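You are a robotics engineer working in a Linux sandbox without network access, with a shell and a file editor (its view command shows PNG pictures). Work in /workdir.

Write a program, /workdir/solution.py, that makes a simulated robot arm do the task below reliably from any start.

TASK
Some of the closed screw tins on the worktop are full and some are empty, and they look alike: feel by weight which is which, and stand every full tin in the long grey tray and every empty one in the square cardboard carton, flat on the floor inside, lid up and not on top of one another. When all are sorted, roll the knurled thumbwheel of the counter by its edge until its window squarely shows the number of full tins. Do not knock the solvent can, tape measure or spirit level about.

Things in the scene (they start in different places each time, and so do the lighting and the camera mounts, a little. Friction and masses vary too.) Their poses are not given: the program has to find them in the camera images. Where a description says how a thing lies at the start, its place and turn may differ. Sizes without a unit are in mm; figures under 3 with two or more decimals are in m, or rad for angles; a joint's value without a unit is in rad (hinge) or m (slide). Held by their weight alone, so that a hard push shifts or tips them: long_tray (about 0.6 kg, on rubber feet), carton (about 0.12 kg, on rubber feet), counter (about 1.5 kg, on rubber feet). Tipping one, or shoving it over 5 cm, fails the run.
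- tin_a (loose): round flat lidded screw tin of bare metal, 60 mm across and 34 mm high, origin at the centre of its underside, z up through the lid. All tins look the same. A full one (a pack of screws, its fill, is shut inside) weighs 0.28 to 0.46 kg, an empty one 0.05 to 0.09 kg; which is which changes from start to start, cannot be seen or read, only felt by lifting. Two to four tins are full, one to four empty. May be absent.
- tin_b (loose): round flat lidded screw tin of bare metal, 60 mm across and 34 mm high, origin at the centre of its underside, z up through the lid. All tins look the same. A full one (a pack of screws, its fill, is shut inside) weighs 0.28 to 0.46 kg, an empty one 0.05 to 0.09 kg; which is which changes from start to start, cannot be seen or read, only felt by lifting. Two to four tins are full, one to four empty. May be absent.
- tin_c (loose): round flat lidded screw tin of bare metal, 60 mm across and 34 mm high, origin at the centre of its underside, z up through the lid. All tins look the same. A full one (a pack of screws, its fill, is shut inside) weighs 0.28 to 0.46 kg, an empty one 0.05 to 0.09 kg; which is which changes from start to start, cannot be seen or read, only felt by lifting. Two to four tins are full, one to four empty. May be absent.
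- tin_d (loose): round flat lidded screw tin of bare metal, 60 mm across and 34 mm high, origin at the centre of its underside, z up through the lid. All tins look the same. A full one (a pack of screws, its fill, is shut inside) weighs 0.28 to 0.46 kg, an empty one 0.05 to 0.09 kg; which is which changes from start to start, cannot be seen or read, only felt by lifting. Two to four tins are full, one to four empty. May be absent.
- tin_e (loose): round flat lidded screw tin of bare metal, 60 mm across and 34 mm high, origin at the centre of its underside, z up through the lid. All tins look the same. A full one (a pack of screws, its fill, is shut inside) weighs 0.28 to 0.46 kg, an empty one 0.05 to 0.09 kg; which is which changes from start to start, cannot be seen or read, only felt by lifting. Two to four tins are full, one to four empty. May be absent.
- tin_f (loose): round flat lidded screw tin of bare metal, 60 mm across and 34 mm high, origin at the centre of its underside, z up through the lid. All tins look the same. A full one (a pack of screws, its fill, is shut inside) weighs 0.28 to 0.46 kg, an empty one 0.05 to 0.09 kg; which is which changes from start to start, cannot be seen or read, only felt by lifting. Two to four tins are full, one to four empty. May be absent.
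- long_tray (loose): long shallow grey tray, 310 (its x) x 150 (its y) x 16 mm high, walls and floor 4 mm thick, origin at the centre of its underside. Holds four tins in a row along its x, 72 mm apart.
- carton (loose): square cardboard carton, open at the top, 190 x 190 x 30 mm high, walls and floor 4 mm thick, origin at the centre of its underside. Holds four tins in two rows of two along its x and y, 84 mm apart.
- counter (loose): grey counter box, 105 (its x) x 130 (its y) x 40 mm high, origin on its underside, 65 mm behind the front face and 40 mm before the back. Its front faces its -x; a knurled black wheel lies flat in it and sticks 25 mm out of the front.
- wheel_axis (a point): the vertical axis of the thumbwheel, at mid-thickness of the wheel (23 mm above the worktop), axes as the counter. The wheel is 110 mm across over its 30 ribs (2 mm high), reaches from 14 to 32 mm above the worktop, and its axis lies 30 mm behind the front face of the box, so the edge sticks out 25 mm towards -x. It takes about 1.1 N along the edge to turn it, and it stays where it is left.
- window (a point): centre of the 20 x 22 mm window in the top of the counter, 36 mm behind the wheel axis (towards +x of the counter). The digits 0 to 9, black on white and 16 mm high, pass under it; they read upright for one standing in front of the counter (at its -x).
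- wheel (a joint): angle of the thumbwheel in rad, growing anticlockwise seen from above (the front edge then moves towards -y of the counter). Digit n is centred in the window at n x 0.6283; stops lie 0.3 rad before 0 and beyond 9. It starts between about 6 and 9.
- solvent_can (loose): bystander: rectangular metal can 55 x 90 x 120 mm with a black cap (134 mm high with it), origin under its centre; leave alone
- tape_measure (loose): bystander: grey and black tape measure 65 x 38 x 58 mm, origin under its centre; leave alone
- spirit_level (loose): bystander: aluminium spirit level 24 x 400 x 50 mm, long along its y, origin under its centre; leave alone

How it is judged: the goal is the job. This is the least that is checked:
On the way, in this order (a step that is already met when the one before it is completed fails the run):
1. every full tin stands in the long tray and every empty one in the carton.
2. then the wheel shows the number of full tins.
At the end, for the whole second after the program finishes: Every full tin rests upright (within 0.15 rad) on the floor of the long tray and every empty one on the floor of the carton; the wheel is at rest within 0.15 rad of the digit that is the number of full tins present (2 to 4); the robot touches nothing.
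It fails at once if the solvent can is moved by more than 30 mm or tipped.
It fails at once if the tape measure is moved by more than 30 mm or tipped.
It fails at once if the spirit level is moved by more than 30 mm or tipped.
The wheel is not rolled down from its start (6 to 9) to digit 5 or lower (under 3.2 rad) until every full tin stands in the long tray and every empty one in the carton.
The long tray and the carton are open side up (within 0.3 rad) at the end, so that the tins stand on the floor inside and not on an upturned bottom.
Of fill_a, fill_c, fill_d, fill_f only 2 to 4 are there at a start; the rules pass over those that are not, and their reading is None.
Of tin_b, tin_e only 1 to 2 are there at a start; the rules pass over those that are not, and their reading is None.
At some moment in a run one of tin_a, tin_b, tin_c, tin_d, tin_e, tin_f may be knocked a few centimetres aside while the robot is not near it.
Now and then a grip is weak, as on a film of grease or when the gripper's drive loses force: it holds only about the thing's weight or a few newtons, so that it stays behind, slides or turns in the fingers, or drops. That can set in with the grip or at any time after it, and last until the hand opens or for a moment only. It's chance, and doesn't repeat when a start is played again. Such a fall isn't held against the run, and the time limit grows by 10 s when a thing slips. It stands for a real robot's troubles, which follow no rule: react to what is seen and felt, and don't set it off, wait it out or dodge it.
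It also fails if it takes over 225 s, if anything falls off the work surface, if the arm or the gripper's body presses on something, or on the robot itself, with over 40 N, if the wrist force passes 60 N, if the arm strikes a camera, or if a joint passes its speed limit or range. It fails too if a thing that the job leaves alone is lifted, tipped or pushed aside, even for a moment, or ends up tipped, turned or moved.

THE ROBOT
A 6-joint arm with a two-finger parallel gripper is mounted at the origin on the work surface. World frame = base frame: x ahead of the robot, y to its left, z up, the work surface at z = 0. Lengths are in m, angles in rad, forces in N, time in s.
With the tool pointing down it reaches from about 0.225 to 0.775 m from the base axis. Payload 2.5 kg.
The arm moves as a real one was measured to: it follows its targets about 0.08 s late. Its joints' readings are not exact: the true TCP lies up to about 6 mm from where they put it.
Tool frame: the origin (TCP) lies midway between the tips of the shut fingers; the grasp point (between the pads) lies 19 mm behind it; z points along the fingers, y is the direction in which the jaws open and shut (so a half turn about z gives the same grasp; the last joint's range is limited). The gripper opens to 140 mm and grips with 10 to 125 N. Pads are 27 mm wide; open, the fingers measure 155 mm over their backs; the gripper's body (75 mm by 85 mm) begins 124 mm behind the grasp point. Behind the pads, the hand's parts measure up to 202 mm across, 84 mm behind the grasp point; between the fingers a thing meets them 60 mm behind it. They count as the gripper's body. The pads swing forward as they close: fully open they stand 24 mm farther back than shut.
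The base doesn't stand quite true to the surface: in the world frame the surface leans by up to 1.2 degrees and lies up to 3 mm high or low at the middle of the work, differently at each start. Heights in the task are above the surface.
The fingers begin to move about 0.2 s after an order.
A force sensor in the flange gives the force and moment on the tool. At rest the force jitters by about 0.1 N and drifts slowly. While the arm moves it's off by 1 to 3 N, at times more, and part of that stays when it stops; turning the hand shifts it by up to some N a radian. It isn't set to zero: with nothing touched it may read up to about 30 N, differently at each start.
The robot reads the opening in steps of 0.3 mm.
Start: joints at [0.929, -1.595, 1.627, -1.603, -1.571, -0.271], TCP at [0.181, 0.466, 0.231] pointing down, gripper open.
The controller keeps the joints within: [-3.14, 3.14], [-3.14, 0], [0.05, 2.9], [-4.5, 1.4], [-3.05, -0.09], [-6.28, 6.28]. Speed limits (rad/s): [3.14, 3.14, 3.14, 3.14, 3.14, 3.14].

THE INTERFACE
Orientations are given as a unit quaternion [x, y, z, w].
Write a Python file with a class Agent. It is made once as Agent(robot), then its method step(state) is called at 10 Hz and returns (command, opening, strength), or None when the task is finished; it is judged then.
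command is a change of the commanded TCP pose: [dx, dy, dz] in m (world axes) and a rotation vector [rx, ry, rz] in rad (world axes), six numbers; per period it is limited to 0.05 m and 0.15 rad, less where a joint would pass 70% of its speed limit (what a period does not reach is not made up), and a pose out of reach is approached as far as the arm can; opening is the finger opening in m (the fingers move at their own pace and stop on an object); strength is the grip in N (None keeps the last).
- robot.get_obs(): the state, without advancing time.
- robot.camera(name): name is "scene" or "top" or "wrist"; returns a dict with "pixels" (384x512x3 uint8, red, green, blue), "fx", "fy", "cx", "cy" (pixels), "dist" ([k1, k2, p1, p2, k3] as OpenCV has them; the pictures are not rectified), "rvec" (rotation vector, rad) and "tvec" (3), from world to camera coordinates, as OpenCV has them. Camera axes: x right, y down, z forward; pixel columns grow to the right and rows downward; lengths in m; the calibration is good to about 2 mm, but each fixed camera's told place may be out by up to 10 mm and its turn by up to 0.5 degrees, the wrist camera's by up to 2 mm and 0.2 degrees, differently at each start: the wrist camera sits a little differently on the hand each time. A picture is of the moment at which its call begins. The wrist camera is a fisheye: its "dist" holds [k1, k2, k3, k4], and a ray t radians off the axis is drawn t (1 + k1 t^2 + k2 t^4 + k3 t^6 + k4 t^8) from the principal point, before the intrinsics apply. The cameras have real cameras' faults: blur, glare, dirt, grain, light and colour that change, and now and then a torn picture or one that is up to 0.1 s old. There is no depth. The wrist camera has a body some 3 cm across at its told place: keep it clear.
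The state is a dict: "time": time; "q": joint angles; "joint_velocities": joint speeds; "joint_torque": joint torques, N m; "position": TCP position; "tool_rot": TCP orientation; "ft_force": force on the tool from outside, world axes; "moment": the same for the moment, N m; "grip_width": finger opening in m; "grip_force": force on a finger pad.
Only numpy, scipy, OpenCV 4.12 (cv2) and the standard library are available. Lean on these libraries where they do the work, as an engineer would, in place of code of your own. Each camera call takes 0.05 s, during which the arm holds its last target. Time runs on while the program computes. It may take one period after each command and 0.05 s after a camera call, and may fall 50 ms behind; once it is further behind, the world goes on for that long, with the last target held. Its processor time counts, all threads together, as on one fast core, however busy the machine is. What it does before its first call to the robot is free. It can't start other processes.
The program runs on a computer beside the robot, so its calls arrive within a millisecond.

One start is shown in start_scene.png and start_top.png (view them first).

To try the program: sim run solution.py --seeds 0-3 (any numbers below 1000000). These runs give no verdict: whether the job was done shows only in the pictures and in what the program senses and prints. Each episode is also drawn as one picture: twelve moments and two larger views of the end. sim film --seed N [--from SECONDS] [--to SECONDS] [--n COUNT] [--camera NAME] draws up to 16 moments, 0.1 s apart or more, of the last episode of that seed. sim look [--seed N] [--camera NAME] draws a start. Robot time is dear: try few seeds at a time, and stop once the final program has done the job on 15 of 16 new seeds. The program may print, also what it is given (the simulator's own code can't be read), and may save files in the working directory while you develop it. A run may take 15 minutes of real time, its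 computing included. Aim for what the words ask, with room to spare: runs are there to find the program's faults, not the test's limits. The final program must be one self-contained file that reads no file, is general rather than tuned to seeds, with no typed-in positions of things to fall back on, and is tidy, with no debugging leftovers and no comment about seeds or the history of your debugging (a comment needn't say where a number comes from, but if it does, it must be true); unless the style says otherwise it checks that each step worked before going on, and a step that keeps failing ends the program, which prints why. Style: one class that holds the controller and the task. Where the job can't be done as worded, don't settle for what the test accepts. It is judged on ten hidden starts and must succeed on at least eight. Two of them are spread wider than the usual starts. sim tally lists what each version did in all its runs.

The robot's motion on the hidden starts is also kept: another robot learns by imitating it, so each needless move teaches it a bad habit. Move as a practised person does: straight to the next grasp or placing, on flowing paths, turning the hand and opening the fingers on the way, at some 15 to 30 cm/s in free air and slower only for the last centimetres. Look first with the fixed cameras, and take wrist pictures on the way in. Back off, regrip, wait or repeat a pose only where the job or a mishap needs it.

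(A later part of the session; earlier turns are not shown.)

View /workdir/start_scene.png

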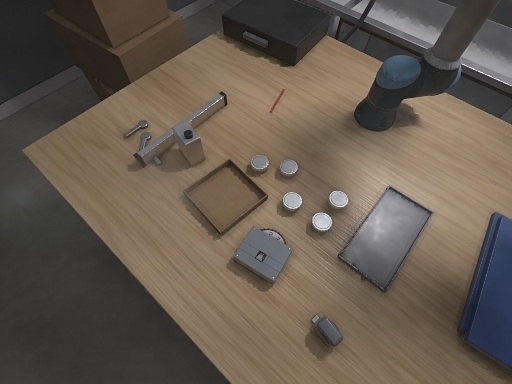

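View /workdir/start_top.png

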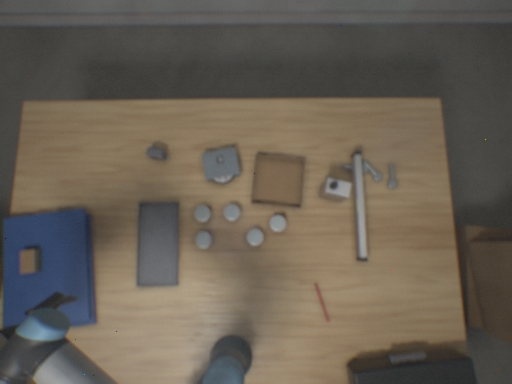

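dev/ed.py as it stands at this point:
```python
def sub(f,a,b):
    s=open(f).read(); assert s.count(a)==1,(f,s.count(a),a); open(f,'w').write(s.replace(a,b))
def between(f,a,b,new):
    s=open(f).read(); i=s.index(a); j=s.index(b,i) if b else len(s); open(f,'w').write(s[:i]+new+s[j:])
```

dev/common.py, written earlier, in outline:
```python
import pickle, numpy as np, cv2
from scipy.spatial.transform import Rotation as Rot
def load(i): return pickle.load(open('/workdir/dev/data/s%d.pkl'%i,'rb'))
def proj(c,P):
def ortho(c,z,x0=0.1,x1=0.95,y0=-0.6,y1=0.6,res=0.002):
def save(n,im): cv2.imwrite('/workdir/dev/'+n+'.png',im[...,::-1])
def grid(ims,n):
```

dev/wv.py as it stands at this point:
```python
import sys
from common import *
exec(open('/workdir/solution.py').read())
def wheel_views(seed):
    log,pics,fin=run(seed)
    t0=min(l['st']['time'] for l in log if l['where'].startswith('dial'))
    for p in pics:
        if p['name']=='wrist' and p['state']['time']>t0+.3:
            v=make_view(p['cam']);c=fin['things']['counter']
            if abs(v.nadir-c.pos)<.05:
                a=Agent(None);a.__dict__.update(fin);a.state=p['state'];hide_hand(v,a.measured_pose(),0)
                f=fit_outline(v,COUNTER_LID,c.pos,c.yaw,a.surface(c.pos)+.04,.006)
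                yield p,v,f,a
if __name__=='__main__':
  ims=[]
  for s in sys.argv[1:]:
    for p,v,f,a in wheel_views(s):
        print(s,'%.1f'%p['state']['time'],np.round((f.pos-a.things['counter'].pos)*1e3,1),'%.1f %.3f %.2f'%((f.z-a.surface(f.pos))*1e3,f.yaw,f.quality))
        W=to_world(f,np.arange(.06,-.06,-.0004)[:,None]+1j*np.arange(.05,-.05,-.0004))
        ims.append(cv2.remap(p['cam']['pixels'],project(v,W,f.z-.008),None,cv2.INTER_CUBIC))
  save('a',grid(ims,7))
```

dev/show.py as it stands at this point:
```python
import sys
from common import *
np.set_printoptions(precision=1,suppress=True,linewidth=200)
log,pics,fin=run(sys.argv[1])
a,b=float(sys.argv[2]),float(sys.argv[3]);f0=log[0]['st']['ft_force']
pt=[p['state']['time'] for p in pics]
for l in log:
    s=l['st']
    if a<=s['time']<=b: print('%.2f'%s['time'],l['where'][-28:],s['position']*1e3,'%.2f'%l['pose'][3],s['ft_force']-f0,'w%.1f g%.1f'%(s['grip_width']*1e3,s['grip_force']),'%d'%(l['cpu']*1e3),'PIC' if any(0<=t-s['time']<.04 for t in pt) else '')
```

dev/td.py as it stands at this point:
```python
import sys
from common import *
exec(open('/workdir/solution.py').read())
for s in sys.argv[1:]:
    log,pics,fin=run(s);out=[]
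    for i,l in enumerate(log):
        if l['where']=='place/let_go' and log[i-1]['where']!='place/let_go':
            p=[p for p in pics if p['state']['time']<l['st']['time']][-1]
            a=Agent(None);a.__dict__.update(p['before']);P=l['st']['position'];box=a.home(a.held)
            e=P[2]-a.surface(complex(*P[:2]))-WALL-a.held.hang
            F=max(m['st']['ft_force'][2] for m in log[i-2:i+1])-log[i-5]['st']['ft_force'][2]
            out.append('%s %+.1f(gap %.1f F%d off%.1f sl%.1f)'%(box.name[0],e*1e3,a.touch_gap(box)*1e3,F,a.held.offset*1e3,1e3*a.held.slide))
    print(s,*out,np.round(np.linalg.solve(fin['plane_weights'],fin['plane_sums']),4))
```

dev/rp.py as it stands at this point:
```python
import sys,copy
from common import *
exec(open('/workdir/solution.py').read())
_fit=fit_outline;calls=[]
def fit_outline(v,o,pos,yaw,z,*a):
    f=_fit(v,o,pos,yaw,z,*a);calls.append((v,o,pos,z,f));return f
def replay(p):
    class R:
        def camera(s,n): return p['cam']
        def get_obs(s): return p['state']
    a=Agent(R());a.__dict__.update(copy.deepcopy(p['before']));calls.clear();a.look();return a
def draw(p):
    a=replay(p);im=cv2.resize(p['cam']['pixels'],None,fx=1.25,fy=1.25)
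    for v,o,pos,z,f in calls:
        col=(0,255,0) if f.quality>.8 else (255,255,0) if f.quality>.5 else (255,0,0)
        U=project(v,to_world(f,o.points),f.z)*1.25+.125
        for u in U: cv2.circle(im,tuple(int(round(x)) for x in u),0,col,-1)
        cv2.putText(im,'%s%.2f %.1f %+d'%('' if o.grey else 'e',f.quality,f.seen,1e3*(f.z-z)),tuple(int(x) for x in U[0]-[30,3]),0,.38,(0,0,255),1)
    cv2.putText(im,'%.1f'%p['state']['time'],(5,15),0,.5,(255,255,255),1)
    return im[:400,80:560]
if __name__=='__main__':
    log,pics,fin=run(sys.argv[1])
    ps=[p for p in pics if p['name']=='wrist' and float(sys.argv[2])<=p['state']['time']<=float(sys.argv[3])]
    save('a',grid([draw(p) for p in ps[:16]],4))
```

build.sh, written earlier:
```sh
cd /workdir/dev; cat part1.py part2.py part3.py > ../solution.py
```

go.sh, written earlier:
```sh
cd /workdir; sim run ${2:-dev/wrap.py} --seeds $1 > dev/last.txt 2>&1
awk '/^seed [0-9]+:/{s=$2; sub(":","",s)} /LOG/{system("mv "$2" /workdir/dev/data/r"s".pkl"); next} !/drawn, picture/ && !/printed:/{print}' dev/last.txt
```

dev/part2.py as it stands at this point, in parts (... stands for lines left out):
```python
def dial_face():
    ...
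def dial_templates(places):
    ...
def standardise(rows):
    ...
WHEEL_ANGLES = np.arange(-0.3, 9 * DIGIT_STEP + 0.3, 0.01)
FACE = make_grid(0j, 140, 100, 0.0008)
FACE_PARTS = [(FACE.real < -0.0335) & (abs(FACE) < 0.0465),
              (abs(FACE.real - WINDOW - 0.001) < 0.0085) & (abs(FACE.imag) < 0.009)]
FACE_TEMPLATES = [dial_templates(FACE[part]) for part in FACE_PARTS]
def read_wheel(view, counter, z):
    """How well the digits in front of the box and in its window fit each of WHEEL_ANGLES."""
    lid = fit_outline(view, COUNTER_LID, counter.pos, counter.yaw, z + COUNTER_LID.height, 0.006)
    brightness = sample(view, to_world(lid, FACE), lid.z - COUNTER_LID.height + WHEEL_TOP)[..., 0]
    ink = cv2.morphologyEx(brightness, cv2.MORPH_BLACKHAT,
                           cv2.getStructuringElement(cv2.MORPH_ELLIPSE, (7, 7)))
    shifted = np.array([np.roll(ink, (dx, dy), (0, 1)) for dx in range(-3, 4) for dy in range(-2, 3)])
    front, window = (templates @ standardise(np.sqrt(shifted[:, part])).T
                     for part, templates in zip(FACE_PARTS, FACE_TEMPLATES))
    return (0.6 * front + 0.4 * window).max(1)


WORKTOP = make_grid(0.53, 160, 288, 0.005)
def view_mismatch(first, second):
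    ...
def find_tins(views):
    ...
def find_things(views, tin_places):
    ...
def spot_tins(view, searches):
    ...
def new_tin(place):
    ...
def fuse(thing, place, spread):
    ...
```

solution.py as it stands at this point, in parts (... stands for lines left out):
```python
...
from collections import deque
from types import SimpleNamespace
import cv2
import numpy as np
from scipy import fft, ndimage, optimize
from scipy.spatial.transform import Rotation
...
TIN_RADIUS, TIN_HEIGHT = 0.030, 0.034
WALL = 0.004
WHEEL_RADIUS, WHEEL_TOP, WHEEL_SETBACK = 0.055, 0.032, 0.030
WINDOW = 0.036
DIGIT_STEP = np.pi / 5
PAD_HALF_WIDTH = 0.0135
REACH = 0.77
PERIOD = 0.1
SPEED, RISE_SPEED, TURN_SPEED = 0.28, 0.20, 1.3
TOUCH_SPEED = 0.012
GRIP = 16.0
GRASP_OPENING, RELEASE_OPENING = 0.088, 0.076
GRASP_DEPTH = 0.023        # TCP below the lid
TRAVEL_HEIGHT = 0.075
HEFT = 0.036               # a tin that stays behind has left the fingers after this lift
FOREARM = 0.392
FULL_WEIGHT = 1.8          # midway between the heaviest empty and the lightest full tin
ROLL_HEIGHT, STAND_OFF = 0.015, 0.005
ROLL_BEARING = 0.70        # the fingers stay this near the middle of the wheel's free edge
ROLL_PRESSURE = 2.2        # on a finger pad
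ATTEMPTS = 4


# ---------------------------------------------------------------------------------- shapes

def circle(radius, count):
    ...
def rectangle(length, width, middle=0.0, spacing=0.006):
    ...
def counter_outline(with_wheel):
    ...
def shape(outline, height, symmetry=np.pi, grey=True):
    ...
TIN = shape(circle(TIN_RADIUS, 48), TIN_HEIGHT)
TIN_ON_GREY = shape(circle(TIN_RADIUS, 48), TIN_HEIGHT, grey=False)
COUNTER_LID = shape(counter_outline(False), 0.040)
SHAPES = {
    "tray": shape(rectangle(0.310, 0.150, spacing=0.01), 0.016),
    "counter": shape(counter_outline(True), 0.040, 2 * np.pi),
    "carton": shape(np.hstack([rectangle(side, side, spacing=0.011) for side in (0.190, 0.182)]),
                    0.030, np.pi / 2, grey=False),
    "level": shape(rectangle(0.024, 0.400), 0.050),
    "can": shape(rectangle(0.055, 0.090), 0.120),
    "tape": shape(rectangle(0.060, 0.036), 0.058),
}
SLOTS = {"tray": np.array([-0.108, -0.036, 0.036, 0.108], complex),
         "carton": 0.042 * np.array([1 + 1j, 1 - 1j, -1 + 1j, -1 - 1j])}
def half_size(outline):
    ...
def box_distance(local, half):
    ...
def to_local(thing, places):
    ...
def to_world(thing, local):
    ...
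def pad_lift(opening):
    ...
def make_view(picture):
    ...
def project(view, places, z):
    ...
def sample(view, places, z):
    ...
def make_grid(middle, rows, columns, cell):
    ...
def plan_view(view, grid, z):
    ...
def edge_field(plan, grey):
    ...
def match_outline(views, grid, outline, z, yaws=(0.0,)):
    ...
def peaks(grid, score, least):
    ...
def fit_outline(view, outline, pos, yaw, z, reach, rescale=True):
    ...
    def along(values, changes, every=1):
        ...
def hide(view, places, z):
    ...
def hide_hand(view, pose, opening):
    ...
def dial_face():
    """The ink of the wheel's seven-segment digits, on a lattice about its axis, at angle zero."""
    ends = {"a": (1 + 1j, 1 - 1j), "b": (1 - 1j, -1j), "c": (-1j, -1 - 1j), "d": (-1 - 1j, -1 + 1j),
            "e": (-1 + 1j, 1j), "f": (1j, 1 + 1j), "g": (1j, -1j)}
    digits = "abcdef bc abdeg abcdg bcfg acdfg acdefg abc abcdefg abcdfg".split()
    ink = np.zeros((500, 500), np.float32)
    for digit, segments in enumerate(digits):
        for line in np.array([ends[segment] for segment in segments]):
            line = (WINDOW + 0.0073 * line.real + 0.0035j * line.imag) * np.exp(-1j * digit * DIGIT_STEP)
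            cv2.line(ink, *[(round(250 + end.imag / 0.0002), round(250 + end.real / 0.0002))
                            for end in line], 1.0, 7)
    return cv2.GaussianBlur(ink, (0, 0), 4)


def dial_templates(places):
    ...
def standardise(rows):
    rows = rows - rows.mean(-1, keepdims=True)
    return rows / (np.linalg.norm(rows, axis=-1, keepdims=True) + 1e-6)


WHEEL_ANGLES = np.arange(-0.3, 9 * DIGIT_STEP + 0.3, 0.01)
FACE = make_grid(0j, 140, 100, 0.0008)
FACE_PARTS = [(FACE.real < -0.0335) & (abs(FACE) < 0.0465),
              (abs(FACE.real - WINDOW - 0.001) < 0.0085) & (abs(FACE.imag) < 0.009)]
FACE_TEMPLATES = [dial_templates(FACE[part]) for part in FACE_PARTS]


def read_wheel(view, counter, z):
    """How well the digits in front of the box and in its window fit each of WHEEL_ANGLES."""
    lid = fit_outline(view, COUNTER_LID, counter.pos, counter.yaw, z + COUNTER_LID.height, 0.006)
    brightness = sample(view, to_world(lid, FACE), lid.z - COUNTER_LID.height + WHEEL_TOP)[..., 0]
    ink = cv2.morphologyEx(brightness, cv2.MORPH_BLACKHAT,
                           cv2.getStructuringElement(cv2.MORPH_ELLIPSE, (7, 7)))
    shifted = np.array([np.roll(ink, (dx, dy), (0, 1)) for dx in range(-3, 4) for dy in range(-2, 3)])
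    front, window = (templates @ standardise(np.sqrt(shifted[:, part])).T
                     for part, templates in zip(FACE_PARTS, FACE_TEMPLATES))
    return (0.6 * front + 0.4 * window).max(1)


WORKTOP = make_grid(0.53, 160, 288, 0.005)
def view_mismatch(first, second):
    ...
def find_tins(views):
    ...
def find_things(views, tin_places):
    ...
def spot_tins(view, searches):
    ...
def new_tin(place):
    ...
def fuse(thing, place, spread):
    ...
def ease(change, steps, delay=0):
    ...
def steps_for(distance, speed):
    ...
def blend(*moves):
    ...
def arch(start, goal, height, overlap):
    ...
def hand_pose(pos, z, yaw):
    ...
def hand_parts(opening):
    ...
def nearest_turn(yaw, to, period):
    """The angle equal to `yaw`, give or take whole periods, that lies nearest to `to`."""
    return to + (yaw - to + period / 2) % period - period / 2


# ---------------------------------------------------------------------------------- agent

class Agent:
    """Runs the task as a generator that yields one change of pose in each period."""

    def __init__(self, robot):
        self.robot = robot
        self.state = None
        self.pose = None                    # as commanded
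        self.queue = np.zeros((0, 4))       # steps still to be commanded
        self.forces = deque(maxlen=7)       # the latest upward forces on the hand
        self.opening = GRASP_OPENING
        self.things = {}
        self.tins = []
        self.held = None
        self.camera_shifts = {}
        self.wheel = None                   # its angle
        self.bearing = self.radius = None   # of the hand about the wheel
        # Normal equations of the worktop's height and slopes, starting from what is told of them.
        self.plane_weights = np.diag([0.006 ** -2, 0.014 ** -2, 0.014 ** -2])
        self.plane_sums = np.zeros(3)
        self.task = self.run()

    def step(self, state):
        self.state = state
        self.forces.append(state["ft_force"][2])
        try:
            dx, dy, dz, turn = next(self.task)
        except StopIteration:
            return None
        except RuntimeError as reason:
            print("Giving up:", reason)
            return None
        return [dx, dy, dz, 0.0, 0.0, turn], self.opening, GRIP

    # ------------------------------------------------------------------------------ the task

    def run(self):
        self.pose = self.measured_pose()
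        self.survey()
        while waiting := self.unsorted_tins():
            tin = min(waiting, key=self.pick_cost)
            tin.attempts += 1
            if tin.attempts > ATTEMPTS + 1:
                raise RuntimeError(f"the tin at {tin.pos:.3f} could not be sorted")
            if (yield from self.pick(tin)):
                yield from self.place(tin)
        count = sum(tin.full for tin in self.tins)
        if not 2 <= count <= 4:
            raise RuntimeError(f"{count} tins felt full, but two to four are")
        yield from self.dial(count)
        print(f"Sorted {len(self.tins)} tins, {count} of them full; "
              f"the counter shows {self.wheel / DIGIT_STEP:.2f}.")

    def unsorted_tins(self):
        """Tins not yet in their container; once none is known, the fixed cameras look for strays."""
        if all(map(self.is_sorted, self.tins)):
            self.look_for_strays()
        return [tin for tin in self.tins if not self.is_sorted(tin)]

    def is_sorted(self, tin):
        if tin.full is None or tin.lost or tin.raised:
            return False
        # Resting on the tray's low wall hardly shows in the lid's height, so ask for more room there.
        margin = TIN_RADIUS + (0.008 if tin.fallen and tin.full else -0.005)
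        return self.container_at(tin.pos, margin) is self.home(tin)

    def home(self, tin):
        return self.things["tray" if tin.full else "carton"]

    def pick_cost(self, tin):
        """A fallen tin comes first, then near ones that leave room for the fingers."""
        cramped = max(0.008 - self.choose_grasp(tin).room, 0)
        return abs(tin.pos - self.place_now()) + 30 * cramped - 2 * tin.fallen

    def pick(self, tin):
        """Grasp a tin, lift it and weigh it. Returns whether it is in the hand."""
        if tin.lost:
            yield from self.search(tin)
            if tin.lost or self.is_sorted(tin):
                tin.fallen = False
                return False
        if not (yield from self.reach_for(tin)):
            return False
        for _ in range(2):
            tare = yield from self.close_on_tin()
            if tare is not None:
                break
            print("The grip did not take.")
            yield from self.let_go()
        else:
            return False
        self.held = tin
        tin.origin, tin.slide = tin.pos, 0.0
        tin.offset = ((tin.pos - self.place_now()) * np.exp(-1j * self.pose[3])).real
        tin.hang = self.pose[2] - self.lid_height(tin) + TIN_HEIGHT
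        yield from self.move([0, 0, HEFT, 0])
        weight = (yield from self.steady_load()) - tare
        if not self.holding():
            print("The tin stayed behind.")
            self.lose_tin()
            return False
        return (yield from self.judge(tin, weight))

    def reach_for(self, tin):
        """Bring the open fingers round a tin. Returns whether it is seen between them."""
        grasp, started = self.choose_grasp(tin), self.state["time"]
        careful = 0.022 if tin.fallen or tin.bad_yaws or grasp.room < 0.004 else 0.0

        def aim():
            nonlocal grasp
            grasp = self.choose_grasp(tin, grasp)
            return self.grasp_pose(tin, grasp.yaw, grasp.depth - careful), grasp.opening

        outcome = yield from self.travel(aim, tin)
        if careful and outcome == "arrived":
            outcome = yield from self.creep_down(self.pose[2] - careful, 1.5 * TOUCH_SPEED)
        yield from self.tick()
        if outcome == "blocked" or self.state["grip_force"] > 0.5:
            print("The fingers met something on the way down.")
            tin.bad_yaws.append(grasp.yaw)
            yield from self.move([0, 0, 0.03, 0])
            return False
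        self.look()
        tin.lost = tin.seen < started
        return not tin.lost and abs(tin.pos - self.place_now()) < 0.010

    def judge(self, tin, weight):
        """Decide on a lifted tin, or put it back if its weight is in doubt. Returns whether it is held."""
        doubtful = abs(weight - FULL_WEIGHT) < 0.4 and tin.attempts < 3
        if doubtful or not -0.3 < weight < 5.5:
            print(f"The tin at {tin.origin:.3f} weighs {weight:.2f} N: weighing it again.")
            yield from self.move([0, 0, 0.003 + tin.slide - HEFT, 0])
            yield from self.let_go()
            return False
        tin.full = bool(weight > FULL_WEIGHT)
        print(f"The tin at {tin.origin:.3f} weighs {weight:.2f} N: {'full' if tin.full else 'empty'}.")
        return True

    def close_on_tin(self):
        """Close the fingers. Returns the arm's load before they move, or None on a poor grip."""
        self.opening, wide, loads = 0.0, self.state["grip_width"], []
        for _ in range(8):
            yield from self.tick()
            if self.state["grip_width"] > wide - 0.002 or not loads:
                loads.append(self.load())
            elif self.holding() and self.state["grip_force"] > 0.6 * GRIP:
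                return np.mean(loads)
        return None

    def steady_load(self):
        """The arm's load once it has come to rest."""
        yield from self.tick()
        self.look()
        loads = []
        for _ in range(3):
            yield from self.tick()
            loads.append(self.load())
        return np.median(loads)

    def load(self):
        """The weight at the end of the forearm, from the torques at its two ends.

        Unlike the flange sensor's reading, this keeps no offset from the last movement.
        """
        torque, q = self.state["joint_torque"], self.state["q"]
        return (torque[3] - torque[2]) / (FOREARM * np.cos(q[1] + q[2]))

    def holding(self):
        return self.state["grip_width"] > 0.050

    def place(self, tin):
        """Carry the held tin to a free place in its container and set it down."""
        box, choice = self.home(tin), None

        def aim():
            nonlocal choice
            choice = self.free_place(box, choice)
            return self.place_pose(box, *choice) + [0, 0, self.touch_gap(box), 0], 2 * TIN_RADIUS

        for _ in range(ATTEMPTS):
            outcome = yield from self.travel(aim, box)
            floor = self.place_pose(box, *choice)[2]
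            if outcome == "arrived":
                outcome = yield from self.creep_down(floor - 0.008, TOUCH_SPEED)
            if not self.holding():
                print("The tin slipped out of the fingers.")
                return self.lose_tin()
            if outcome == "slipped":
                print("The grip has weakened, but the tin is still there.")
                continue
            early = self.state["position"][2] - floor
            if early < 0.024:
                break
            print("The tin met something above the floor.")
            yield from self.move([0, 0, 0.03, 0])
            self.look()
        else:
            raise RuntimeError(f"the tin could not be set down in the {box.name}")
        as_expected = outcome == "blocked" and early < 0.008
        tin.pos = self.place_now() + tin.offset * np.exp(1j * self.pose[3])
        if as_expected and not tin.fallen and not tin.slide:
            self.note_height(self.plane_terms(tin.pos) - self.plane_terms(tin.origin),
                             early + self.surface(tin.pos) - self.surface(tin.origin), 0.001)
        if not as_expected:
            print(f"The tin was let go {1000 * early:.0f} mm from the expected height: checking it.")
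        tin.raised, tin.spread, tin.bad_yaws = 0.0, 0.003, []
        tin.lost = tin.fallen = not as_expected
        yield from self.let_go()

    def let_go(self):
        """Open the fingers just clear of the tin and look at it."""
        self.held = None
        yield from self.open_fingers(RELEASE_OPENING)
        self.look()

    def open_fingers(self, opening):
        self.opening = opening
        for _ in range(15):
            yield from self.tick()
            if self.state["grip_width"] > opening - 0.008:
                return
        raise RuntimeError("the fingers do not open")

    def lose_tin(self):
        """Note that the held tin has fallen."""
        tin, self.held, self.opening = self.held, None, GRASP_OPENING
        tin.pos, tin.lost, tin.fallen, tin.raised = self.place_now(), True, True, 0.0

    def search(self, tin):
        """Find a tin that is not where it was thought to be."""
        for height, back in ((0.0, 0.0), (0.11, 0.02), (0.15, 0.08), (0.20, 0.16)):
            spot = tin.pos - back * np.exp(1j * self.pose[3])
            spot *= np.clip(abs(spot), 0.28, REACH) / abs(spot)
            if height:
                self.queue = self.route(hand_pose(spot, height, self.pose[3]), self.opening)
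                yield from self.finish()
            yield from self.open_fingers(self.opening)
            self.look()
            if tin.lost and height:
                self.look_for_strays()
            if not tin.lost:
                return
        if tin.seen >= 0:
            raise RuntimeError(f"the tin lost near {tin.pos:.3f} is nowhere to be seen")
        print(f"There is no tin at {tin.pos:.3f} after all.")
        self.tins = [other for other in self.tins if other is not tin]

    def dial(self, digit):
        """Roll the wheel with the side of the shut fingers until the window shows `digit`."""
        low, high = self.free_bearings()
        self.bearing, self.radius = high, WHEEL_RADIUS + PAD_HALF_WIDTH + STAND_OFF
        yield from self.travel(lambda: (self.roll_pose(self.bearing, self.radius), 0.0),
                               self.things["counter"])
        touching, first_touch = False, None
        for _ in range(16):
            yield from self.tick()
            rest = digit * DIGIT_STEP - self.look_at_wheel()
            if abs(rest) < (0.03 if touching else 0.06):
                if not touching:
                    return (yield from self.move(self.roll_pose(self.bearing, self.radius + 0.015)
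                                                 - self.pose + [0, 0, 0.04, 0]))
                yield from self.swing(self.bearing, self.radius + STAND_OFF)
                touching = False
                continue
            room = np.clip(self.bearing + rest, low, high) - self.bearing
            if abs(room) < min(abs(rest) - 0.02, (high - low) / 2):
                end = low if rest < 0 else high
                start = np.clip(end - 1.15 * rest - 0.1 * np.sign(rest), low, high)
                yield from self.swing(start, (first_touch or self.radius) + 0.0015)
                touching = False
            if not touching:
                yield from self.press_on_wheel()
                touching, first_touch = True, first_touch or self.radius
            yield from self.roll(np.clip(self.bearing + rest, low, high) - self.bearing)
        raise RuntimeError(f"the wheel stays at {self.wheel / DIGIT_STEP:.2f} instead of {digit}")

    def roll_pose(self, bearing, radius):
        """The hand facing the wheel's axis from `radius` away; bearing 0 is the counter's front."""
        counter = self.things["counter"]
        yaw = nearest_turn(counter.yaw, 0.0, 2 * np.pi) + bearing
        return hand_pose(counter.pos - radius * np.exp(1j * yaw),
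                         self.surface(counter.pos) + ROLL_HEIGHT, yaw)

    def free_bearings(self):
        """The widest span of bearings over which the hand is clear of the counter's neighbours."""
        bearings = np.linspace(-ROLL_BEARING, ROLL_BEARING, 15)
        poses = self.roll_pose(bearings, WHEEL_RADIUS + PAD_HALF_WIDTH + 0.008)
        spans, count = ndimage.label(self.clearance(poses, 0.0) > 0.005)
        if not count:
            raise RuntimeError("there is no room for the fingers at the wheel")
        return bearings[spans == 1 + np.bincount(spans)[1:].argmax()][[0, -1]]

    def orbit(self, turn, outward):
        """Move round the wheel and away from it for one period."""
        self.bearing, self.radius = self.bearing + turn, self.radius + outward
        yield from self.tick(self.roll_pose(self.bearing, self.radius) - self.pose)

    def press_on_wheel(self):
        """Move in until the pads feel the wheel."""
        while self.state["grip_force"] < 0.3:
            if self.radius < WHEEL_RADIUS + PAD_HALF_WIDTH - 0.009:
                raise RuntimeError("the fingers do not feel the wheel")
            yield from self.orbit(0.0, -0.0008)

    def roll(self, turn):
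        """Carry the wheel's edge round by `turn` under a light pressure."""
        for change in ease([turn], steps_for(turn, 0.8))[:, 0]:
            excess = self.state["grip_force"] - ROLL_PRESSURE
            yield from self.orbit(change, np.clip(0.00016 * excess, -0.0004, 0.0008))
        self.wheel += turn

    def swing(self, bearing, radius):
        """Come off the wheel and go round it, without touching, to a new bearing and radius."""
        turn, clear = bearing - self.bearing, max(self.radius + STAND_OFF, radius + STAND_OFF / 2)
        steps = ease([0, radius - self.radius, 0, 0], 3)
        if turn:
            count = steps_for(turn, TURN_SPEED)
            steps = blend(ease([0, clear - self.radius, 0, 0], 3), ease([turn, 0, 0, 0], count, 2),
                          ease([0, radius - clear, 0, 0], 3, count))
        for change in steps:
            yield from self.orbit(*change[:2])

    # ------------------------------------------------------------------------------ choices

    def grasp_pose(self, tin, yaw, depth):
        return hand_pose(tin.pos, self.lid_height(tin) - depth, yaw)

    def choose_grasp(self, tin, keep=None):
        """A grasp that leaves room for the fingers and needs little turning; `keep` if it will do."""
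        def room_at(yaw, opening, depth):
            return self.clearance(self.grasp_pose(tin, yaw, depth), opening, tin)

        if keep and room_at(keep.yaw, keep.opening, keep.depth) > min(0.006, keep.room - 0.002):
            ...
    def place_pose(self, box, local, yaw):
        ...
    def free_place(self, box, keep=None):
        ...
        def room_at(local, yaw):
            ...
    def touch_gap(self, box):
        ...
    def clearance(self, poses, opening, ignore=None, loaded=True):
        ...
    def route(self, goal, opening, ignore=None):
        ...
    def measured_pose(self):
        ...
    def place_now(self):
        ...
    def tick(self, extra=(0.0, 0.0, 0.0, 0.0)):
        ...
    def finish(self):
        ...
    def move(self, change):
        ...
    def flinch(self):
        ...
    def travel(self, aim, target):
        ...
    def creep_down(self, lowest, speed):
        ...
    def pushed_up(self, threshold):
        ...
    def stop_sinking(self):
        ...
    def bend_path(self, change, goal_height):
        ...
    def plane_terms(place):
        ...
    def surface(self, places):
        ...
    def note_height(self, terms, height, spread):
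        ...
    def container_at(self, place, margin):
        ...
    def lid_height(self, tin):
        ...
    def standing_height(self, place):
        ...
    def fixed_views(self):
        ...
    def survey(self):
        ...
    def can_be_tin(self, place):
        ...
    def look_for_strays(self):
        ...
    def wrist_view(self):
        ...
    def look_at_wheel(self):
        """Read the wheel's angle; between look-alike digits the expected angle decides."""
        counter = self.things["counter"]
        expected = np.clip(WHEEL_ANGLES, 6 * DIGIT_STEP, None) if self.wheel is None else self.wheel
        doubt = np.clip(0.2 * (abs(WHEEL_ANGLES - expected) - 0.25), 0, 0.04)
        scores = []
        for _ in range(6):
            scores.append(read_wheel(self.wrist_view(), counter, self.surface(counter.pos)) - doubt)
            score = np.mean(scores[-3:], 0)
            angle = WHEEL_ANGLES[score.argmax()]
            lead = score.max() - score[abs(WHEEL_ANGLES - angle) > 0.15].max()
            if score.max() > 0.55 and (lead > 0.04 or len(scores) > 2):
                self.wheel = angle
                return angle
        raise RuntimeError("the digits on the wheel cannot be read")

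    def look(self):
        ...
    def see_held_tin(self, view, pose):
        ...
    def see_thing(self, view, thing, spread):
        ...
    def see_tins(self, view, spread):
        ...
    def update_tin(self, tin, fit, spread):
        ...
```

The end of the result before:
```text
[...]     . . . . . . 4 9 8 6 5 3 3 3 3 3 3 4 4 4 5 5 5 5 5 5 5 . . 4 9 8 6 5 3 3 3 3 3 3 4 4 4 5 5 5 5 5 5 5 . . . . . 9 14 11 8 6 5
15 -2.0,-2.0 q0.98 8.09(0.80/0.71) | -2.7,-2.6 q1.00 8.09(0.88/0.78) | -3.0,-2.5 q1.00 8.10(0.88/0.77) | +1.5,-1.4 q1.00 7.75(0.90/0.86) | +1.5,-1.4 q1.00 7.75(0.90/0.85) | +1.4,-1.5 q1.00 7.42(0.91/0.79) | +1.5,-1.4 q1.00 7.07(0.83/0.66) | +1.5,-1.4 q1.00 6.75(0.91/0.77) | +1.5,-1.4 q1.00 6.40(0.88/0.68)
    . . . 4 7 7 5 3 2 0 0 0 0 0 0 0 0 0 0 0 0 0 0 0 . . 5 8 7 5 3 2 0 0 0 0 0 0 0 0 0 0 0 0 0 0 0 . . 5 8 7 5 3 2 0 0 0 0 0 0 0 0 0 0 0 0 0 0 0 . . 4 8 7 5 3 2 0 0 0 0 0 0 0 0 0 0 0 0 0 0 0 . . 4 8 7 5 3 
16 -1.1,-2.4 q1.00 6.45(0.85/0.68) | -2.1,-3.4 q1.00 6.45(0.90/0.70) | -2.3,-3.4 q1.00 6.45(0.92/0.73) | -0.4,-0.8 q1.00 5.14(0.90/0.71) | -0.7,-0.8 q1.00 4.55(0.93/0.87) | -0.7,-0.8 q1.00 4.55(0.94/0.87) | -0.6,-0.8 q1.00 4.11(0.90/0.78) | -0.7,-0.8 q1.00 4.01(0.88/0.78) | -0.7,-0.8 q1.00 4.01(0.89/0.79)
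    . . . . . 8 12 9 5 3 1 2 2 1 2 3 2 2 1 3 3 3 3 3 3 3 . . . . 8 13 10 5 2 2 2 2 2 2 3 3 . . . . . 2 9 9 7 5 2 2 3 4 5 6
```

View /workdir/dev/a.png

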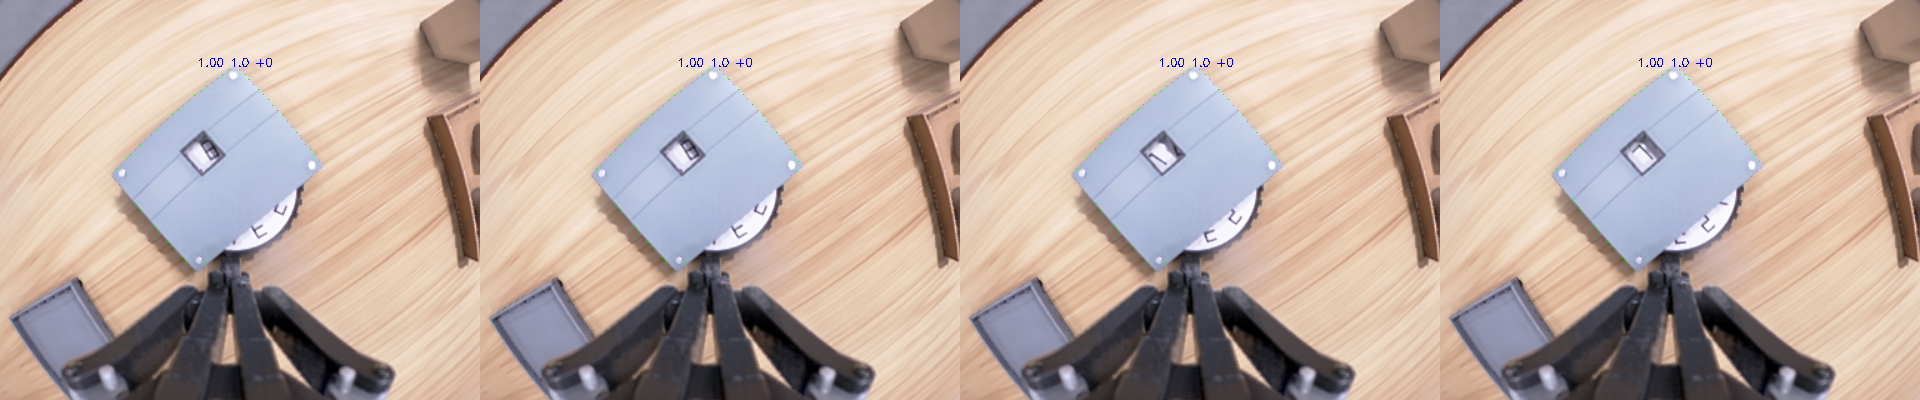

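```bash
cd /workdir/dev; python3 - <<'E'
from ed import *
P='part3.py'
between(P,'    def dial(self','    def roll_pose(','''    def dial(self, digit):
        """Roll the wheel with the side of the shut fingers until the window shows `digit`."""
        counter = self.things["counter"]
        counter.spread = max(counter.spread, 0.006)     # let the close views count most
        low, high = self.free_bearings()
        self.bearing, self.radius = high, WHEEL_RADIUS + PAD_HALF_WIDTH + STAND_OFF
        yield from self.travel(lambda: (self.roll_pose(self.bearing, self.radius), 0.0), counter)
        touching = False
        for _ in range(20):
            yield from self.tick()
            rest = digit * DIGIT_STEP - self.look_at_wheel()
            if abs(rest) < 0.06 and not touching:
                away = self.roll_pose(self.bearing, self.radius + 0.015) + [0, 0, 0.04, 0]
                return (yield from self.move(away - self.pose))
            if abs(rest) < 0.03:
                yield from self.swing(0.0)
                touching = False
                continue
            room = np.clip(self.bearing + rest, low, high) - self.bearing
            if abs(room) < min(abs(rest) - 0.02, (high - low) / 2):
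                end = low if rest < 0 else high
                start = np.clip(end - 1.15 * rest - 0.1 * np.sign(rest), low, high)
                yield from self.swing(start - self.bearing)
            yield from self.press_on_wheel()
            yield from self.roll(np.clip(self.bearing + rest, low, high) - self.bearing)
            touching = True
        raise RuntimeError(f"the wheel does not settle on {digit}: it shows {self.wheel / DIGIT_STEP:.2f}")

''')
between(P,'    def orbit(','    # ------------------------------------------------------------------------------ choices','''    def orbit(self, turn, outward):
        """Move round the wheel's edge and away from it for one period."""
        self.bearing += turn
        self.radius += outward + self.runout * turn
        yield from self.tick(self.roll_pose(self.bearing, self.radius) - self.pose)

    def press_on_wheel(self):
        """Move in until the pads feel the wheel."""
        while self.state["grip_force"] < 0.3:
            if self.radius < WHEEL_RADIUS + PAD_HALF_WIDTH - 0.014:
                raise RuntimeError("the fingers do not feel the wheel")
            yield from self.orbit(0.0, -0.0007)

    def roll(self, turn):
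        """Carry the wheel's edge round by `turn` under a light pressure, learning the runout."""
        first_radius = self.radius
        for change in ease([turn], steps_for(turn, 0.8))[:, 0]:
            yield from self.press_on_wheel()
            excess = np.clip(self.state["grip_force"] - ROLL_PRESSURE, -2.0, 4.0)
            self.runout = np.clip(self.runout + 0.006 * excess * change, -0.008, 0.008)
            yield from self.orbit(change, 0.00016 * excess)
        if abs(turn) > 0.8:
            self.runout = (self.radius - first_radius) / turn
        self.wheel += turn

    def swing(self, turn):
        """Come off the wheel; if `turn` is not zero, go round by that much and close in again."""
        steps = ease([0, STAND_OFF, 0, 0], 3)
        if turn:
            count = steps_for(turn, TURN_SPEED)
            steps = blend(steps, ease([turn, 0, 0, 0], count, 2),
                          ease([0, 0.002 - STAND_OFF, 0, 0], 3, count))
        for change in steps:
            yield from self.orbit(*change[:2])

''')
sub(P,"# of the hand about the wheel\n","# of the hand about the wheel\n        self.runout = 0.0                   # change of the touching radius with the bearing\n")
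sub('part1.py',"ROLL_PRESSURE = 2.2 ","ROLL_PRESSURE = 2.4 ")
sub(P,"np.clip(0.2 * (abs(WHEEL_ANGLES - expected) - 0.25), 0, 0.04)","np.clip(0.1 * (abs(WHEEL_ANGLES - expected) - 0.25), 0, 0.12)")
sub(P,'''            return self.clearance(self.grasp_pose(tin, yaw, depth), opening, tin)
''','''            poses = self.grasp_pose(tin, yaw, depth)
            closing = self.clearance(poses, 2 * TIN_RADIUS, tin) + 0.003
            return np.minimum(self.clearance(poses, opening, tin), np.where(closing < 0.004, closing - 0.004, 1))
''')
sub(P,'''        return self.state["grip_width"] > 0.050
''','''        return 0.050 < self.state["grip_width"] < 2 * TIN_RADIUS + 0.010
''')
sub(P,'''            elif self.holding() and self.state["grip_force"] > 0.6 * GRIP:
''','''            elif abs(self.state["grip_width"] - 0.057) < 0.004 and self.state["grip_force"] > 0.6 * GRIP:
''')
sub(P,'''        else:
            return False
        self.held = tin''','''        else:
            tin.bad_yaws.append(self.pose[3])
            return False
        self.held = tin''')
sub(P,'''        return 0.050 < self.state["grip_width"] < 2 * TIN_RADIUS + 0.010
''','''        return self.state["grip_width"] > 0.050
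''')
E
sh build.sh; python3 - <<'E'
from common import *
for s in (8,9,10,12,13,14,15,16):
    log,_,_=run(s);print(s,[ '%.1f'%(l['st']['grip_width']*1e3) for i,l in enumerate(log) if l['where'].endswith('move/finish') and log[i-1]['where'].endswith('close_on_tin')],[ '%.1f/%.0f'%(l['st']['grip_width']*1e3,l['st']['grip_force']) for i,l in enumerate(log) if l['where'].startswith('pick/let_go') and log[i-1]['where'].endswith('close_on_tin')])
E
cat > wr2.py <<'E'
from wv import *
import wv
D=[]
for s in (0,1,2,3,4,5,6,7,9,10,14,15,16):
    last=None
    for p,v,f,a in list(wheel_views(s))[2:12]:
        c=a.things['counter'];z=a.surface(c.pos);sc=read_wheel(v,c,z)
        if s==2 and len(D) and abs(WHEEL_ANGLES[sc.argmax()]/DIGIT_STEP-3.34)<.1: sc=sc-(WHEEL_ANGLES<2.4)
        D.append((sample(v,to_world(f,FACE),f.z-.008)[...,0],WHEEL_ANGLES[sc.argmax()]))
src=open('/workdir/solution.py').read()
def ev(pw,blur,k,wf,sx,sy,norm):
    g={};exec(src.replace('(0, 0), 4)','(0, 0), %g)'%blur),g);M=[]
    for b,t in D:
        cl=cv2.morphologyEx(b,cv2.MORPH_CLOSE,cv2.getStructuringElement(cv2.MORPH_ELLIPSE,(k,k)));ink=cl-b
        if norm: ink=ink/(cv2.dilate(ink,np.ones((norm,norm)))+.05)
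        sh=np.array([np.roll(ink,(dx,dy),(0,1)) for dx in range(-sx,sx+1) for dy in range(-sy,sy+1)])
        fr,wi=(T@standardise(sh[:,p]**pw).T for p,T in zip(FACE_PARTS,g['FACE_TEMPLATES']))
        sc=(wf*fr+(1-wf)*wi).max(1);d=abs(WHEEL_ANGLES-t);M.append((sc[d<.06].max()-sc[d>.15].max(),sc.max()))
    M=np.array(M);print(pw,blur,k,wf,sx,sy,norm,np.round(np.percentile(M[:,0],[0,5,20,50]),3),np.round(M[:,1].min(),2))
for a in [(.5,4,7,.6,3,2,0),(1,4,7,.6,3,2,0),(1,2.5,7,.6,3,2,0),(.5,2.5,7,.6,3,2,0),(1,3,7,.6,3,2,9),(1,3,5,.6,3,2,0),(1,3,7,.5,3,2,0),(1,3,7,.75,3,2,0),(1,3,7,.6,2,1,0),(1,3,7,.6,3,2,17),(1.5,3,7,.6,3,2,13)]: ev(*a)
E
python3 wr2.py
```

```text
8 ['58.7', '60.0', '66.4', '60.0', '59.8'] []
9 ['58.7', '58.7', '59.2', '60.0', '58.7', '58.7', '58.7', '59.5', '59.5'] []
10 ['58.7', '60.3', '59.2', '58.7', '60.0', '58.9', '58.9'] []
12 ['59.8', '58.7', '59.5', '59.8', '58.9'] []
13 ['58.7', '59.2', '59.5', '62.0', '58.7'] []
14 ['58.9', '60.0', '59.2', '65.9', '59.8', '59.2', '59.8', '59.5'] []
15 ['58.9', '58.9', '59.8', '59.8', '60.0', '59.5', '58.9'] []
16 ['58.9', '59.2', '59.8', '59.5', '59.5', '59.8', '59.5', '58.7', '59.5'] ['0.0/0', '0.0/0']
0.5 4 7 0.6 3 2 0 [-0.003  0.022  0.075  0.116] 0.7
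1 4 7 0.6 3 2 0 [0.013 0.027 0.068 0.121] 0.72
1 2.5 7 0.6 3 2 0 [0.013 0.027 0.072 0.123] 0.71
0.5 2.5 7 0.6 3 2 0 [-0.002  0.024  0.076  0.113] 0.68
1 3 7 0.6 3 2 9 [0.012 0.027 0.078 0.112] 0.65
1 3 5 0.6 3 2 0 [0.013 0.033 0.072 0.114] 0.77
1 3 7 0.5 3 2 0 [0.009 0.025 0.07  0.124] 0.75
1 3 7 0.75 3 2 0 [0.008 0.03  0.063 0.108] 0.68
1 3 7 0.6 2 1 0 [0.013 0.027 0.071 0.123] 0.72
1 3 7 0.6 3 2 17 [0.005 0.031 0.064 0.116] 0.68
1.5 3 7 0.6 3 2 13 [0.015 0.031 0.065 0.106] 0.65
```

```bash
cd /workdir/dev; python3 - <<'E'
from ed import *
sub('part2.py',"(0, 0), 4)","(0, 0), 3)")
sub('part2.py',"np.sqrt(shifted[:, part])","shifted[:, part]")
sub('part2.py',"(7, 7)","(5, 5)")
sub('part3.py','abs(self.state["grip_width"] - 0.057) < 0.004 and','0.054 < self.state["grip_width"] < 0.0613 and')
E
sh build.sh; sh go.sh 15-16 > o1.txt; sh go.sh 24-33 > o2.txt; cat > sm.sh <<'E'
cat "$@" | sed -E 's/^    The tin at .* weighs ([-0-9.]+) N: (full|empty)\./~\1/; s/  peaks \(.*\): //' | awk '/^~/{printf "%s ",substr($0,2);n=1;next}{if(n)print "";n=0;print}'
E
sh sm.sh o1.txt o2.txt
```

```text
seed 15: ran (53.0 s, 0.65 s of it while the program computed)
{'wrist_N': 19.42, 'joint_speed': 0.46}
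0.92 
    The tin was let go -7 mm from the expected height: checking it.
1.13 0.22 3.32 3.52 3.43 
    Sorted 6 tins, 3 of them full; the counter shows 3.02.
seed 16: ran (51.3 s, 0.6 s of it while the program computed)
{'wrist_N': 22.55, 'joint_speed': 0.42}
0.46 3.54 2.94 3.98 0.93 4.15 
    Sorted 6 tins, 4 of them full; the counter shows 4.01.
2 run
seed 24: ran (66.49 s, 0.54 s of it while the program computed)
{'wrist_N': 19.55, 'joint_speed': 0.44}
    The tin stayed behind.
2.98 
    The tin stayed behind.
3.14 3.77 1.10 0.60 4.01 
    Sorted 6 tins, 4 of them full; the counter shows 4.01.
seed 25: ran (55.73 s, 0.62 s of it while the program computed)
{'wrist_N': 14.14, 'joint_speed': 0.43}
3.96 1.04 3.32 0.54 0.71 0.93 
    Sorted 6 tins, 2 of them full; the counter shows 2.02.
seed 26: ran (52.95 s, 0.4 s of it while the program computed)
{'wrist_N': 14.06, 'joint_speed': 0.44}
0.77 0.70 0.56 3.92 3.13 3.44 
    Sorted 6 tins, 3 of them full; the counter shows 2.98.
seed 27: ran (55.02 s, 0.67 s of it while the program computed)
{'wrist_N': 16.43, 'joint_speed': 0.45}
0.76 
    The tin was let go -7 mm from the expected height: checking it.
3.92 4.05 0.93 1.02 4.17 
    Sorted 6 tins, 3 of them full; the counter shows 2.98.
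seed 28: stopped at 42.07 s: the force at the wrist passed 60 N (42.07 s, 0.46 s of it while the program computed)
{'wrist_N': 61.36, 'joint_speed': 0.48}
2.94 3.65 4.17 0.66 0.89 0.78 
seed 29: ran (49.27 s, 0.47 s of it while the program computed)
{'wrist_N': 16.81, 'joint_speed': 0.47}
4.49 3.03 0.70 0.89 3.36 
    Sorted 5 tins, 3 of them full; the counter shows 3.01.
seed 30: ran (47.73 s, 0.42 s of it while the program computed)
{'wrist_N': 21.37, 'joint_speed': 0.45}
3.70 0.36 3.35 3.90 0.77 
    Sorted 5 tins, 3 of them full; the counter shows 2.99.
seed 31: ran (51.43 s, 0.33 s of it while the program computed)
{'wrist_N': 31.27, 'joint_speed': 0.43}
0.63 4.07 1.22 3.15 0.79 
    Sorted 5 tins, 2 of them full; the counter shows 1.99.
seed 32: ran (51.33 s, 0.57 s of it while the program computed)
{'wrist_N': 17.34, 'joint_speed': 0.44}
1.04 4.32 0.77 3.78 3.00 
    Sorted 5 tins, 3 of them full; the counter shows 2.98.
seed 33: ran (48.97 s, 0.42 s of it while the program computed)
{'wrist_N': 18.72, 'joint_speed': 0.41}
0.59 3.76 2.93 
    The tin stayed behind.
3.44 3.92 
    Sorted 5 tins, 4 of them full; the counter shows 3.99.
10 run
```

```bash
cd /workdir/dev; python3 show.py 28 38 43 | cut -c1-110; python3 td.py 15 16 24 25 26 27 28 29 30 31 32 33; python3 rp.py 28 37 43
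```

View /workdir/dev/a.png

```text
38.06 place/travel [ 445.6 -461.    42.3] 0.98 [-0.7 -1.   0.5] w60.0 g16.2 0 
38.16 place/travel [ 445.4 -461.    32.6] 0.98 [ 0.2  0.  -0.7] w60.0 g16.2 0 
38.26 place/travel [ 445.1 -460.9   24.1] 0.98 [ 0.6 -0.2 -1.4] w60.0 g16.2 0 
38.36 place/creep_down [ 445.  -460.8   19. ] 0.98 [-0.2 -0.  -0.3] w60.0 g16.2 0 
38.46 place/creep_down [ 445.  -460.9   16.9] 0.98 [-0.4 -0.2 -0.5] w60.0 g16.2 0 
38.56 place/creep_down [ 445.1 -461.    15.7] 0.98 [-0.5  0.1  0. ] w60.0 g16.2 0 
38.66 place/creep_down [ 445.1 -461.    14.5] 0.98 [-0.7  0.3  0.4] w60.0 g16.3 0 
38.76 lace/creep_down/stop_sinking [ 445.3 -461.2   14. ] 0.98 [-3.2  4.2 14.4] w60.0 g17.4 0 
38.86 place/let_go/open_fingers [ 445.3 -461.3   14.1] 0.98 [-1.8  2.7  9.6] w60.0 g17.0 0 
38.96 place/let_go/open_fingers [ 445.3 -461.3   14.3] 0.98 [ 0.6 -0.3  2.1] w60.0 g16.4 0 
39.06 place/let_go/open_fingers [ 445.3 -461.3   14.3] 0.98 [ 0.5 -0.1  2.6] w60.0 g16.4 0 
39.16 dial/travel [ 445.1 -461.    14. ] 0.98 [-0.   0.1  0.5] w75.9 g0.0 79 PIC
39.41 dial/travel [ 445.  -460.9   15.1] 0.98 [-0.5 -0.6 -0.2] w75.9 g0.0 0 
39.51 dial/travel [ 444.9 -460.8   21.1] 0.97 [ 0.2 -0.7 -1.1] w75.9 g0.0 0 
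39.61 dial/travel [ 445.6 -459.4   33.2] 0.96 [-0.9 -0.6 -0.3] w75.9 g0.0 0 
39.71 dial/travel [ 448.8 -452.3   48.6] 0.93 [-1.3 -0.2  1.3] w75.9 g0.0 0 
39.81 dial/travel [ 455.6 -437.    63. ] 0.91 [1.1 0.7 1.5] w75.9 g0.0 0 
39.91 dial/travel [ 465.  -415.5   72.5] 0.88 [ 0.5 -1.3  1.5] w53.7 g0.0 0 
40.01 dial/travel [ 475.5 -391.    75.8] 0.85 [ 0.5 -0.6 -0. ] w28.6 g0.0 0 
40.11 dial/travel [ 486.1 -365.8   76. ] 0.82 [ 0.8 -0.3 -0.1] w3.6 g0.0 0 
40.21 dial/travel [ 496.7 -340.7   75.9] 0.80 [ 1.3 -0.7 -0.1] w0.0 g0.0 0 
40.31 dial/travel [ 507.4 -315.7   75.9] 0.77 [-1.8 -1.   1.5] w0.0 g0.0 0 
40.41 dial/travel [ 518.1 -290.7   75.9] 0.74 [-1.  -0.3  2. ] w0.0 g0.0 0 
40.51 dial/travel [ 528.8 -265.7   76. ] 0.71 [0.  1.3 0.2] w0.0 g0.0 0 
40.61 dial/travel [ 539.5 -240.6   75.9] 0.68 [-1.3 -0.8  0.8] w0.0 g0.0 0 
40.71 dial/travel [ 550.1 -215.6   75.9] 0.66 [-0.9 -0.3  0.5] w0.0 g0.0 0 
40.81 dial/travel [ 560.8 -190.6   75.9] 0.63 [ 0.8  0.8 -0.4] w0.0 g0.0 0 
40.91 dial/travel [ 571.5 -165.6   75.9] 0.60 [-0.2 -0.3  1. ] w0.0 g0.0 0 
41.01 dial/travel [ 582.2 -140.6   75.9] 0.57 [-1.7 -0.2 -0.1] w0.0 g0.0 0 
41.11 dial/travel [ 592.9 -115.8   75.2] 0.55 [-0.5 -0.9 -0.2] w0.0 g0.0 0 
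41.21 dial/travel [602.9 -92.3  72. ] 0.53 [-1.1  0.4  1.1] w0.0 g0.0 37 PIC
41.36 dial/travel [611.4 -72.   64.3] 0.53 [-1.9 -0.6 -0.4] w0.0 g0.0 0 
41.46 dial/travel [615.4 -61.6  54.7] 0.53 [ 0.9 -0.2 -0. ] w0.0 g0.0 29 PIC
41.61 dial/travel [616.6 -57.2  42.8] 0.53 [-0.3 -0.5  1.3] w0.0 g0.0 0 
41.71 dial/travel/stop_sinking [616.9 -57.9  34.2] 0.53 [-12.6  -5.5  54.6] w-0.0 g26.9 0 
41.81 dial [617.8 -59.   33.2] 0.53 [-3.9 -3.9 36.8] w-0.0 g19.3 0 
41.91 dial/roll/orbit [616.7 -58.   35.9] 0.52 [-1.4 -2.  19.6] w-0.0 g10.0 30 PIC
42.06 dial/roll/orbit [617.4 -58.7  32.5] 0.47 [-18.4  -7.9  83.7] w-0.0 g41.6 0 
15 [0.0007 0.0125 0.0168]
16 [ 0.004  -0.0028 -0.0068]
24 [0.0012 0.0049 0.0142]
25 [ 0.0009 -0.0083 -0.0068]
26 [-0.0035  0.0017 -0.006 ]
27 [0.0021 0.0075 0.0143]
28 [-0.0003  0.0103  0.0008]
29 [ 0.0009 -0.001  -0.0177]
30 [-0.0023  0.0114 -0.0094]
31 [0.0001 0.0146 0.0083]
32 [ 0.0024  0.0059 -0.0002]
33 [-0.0011 -0.0075 -0.0026]
```

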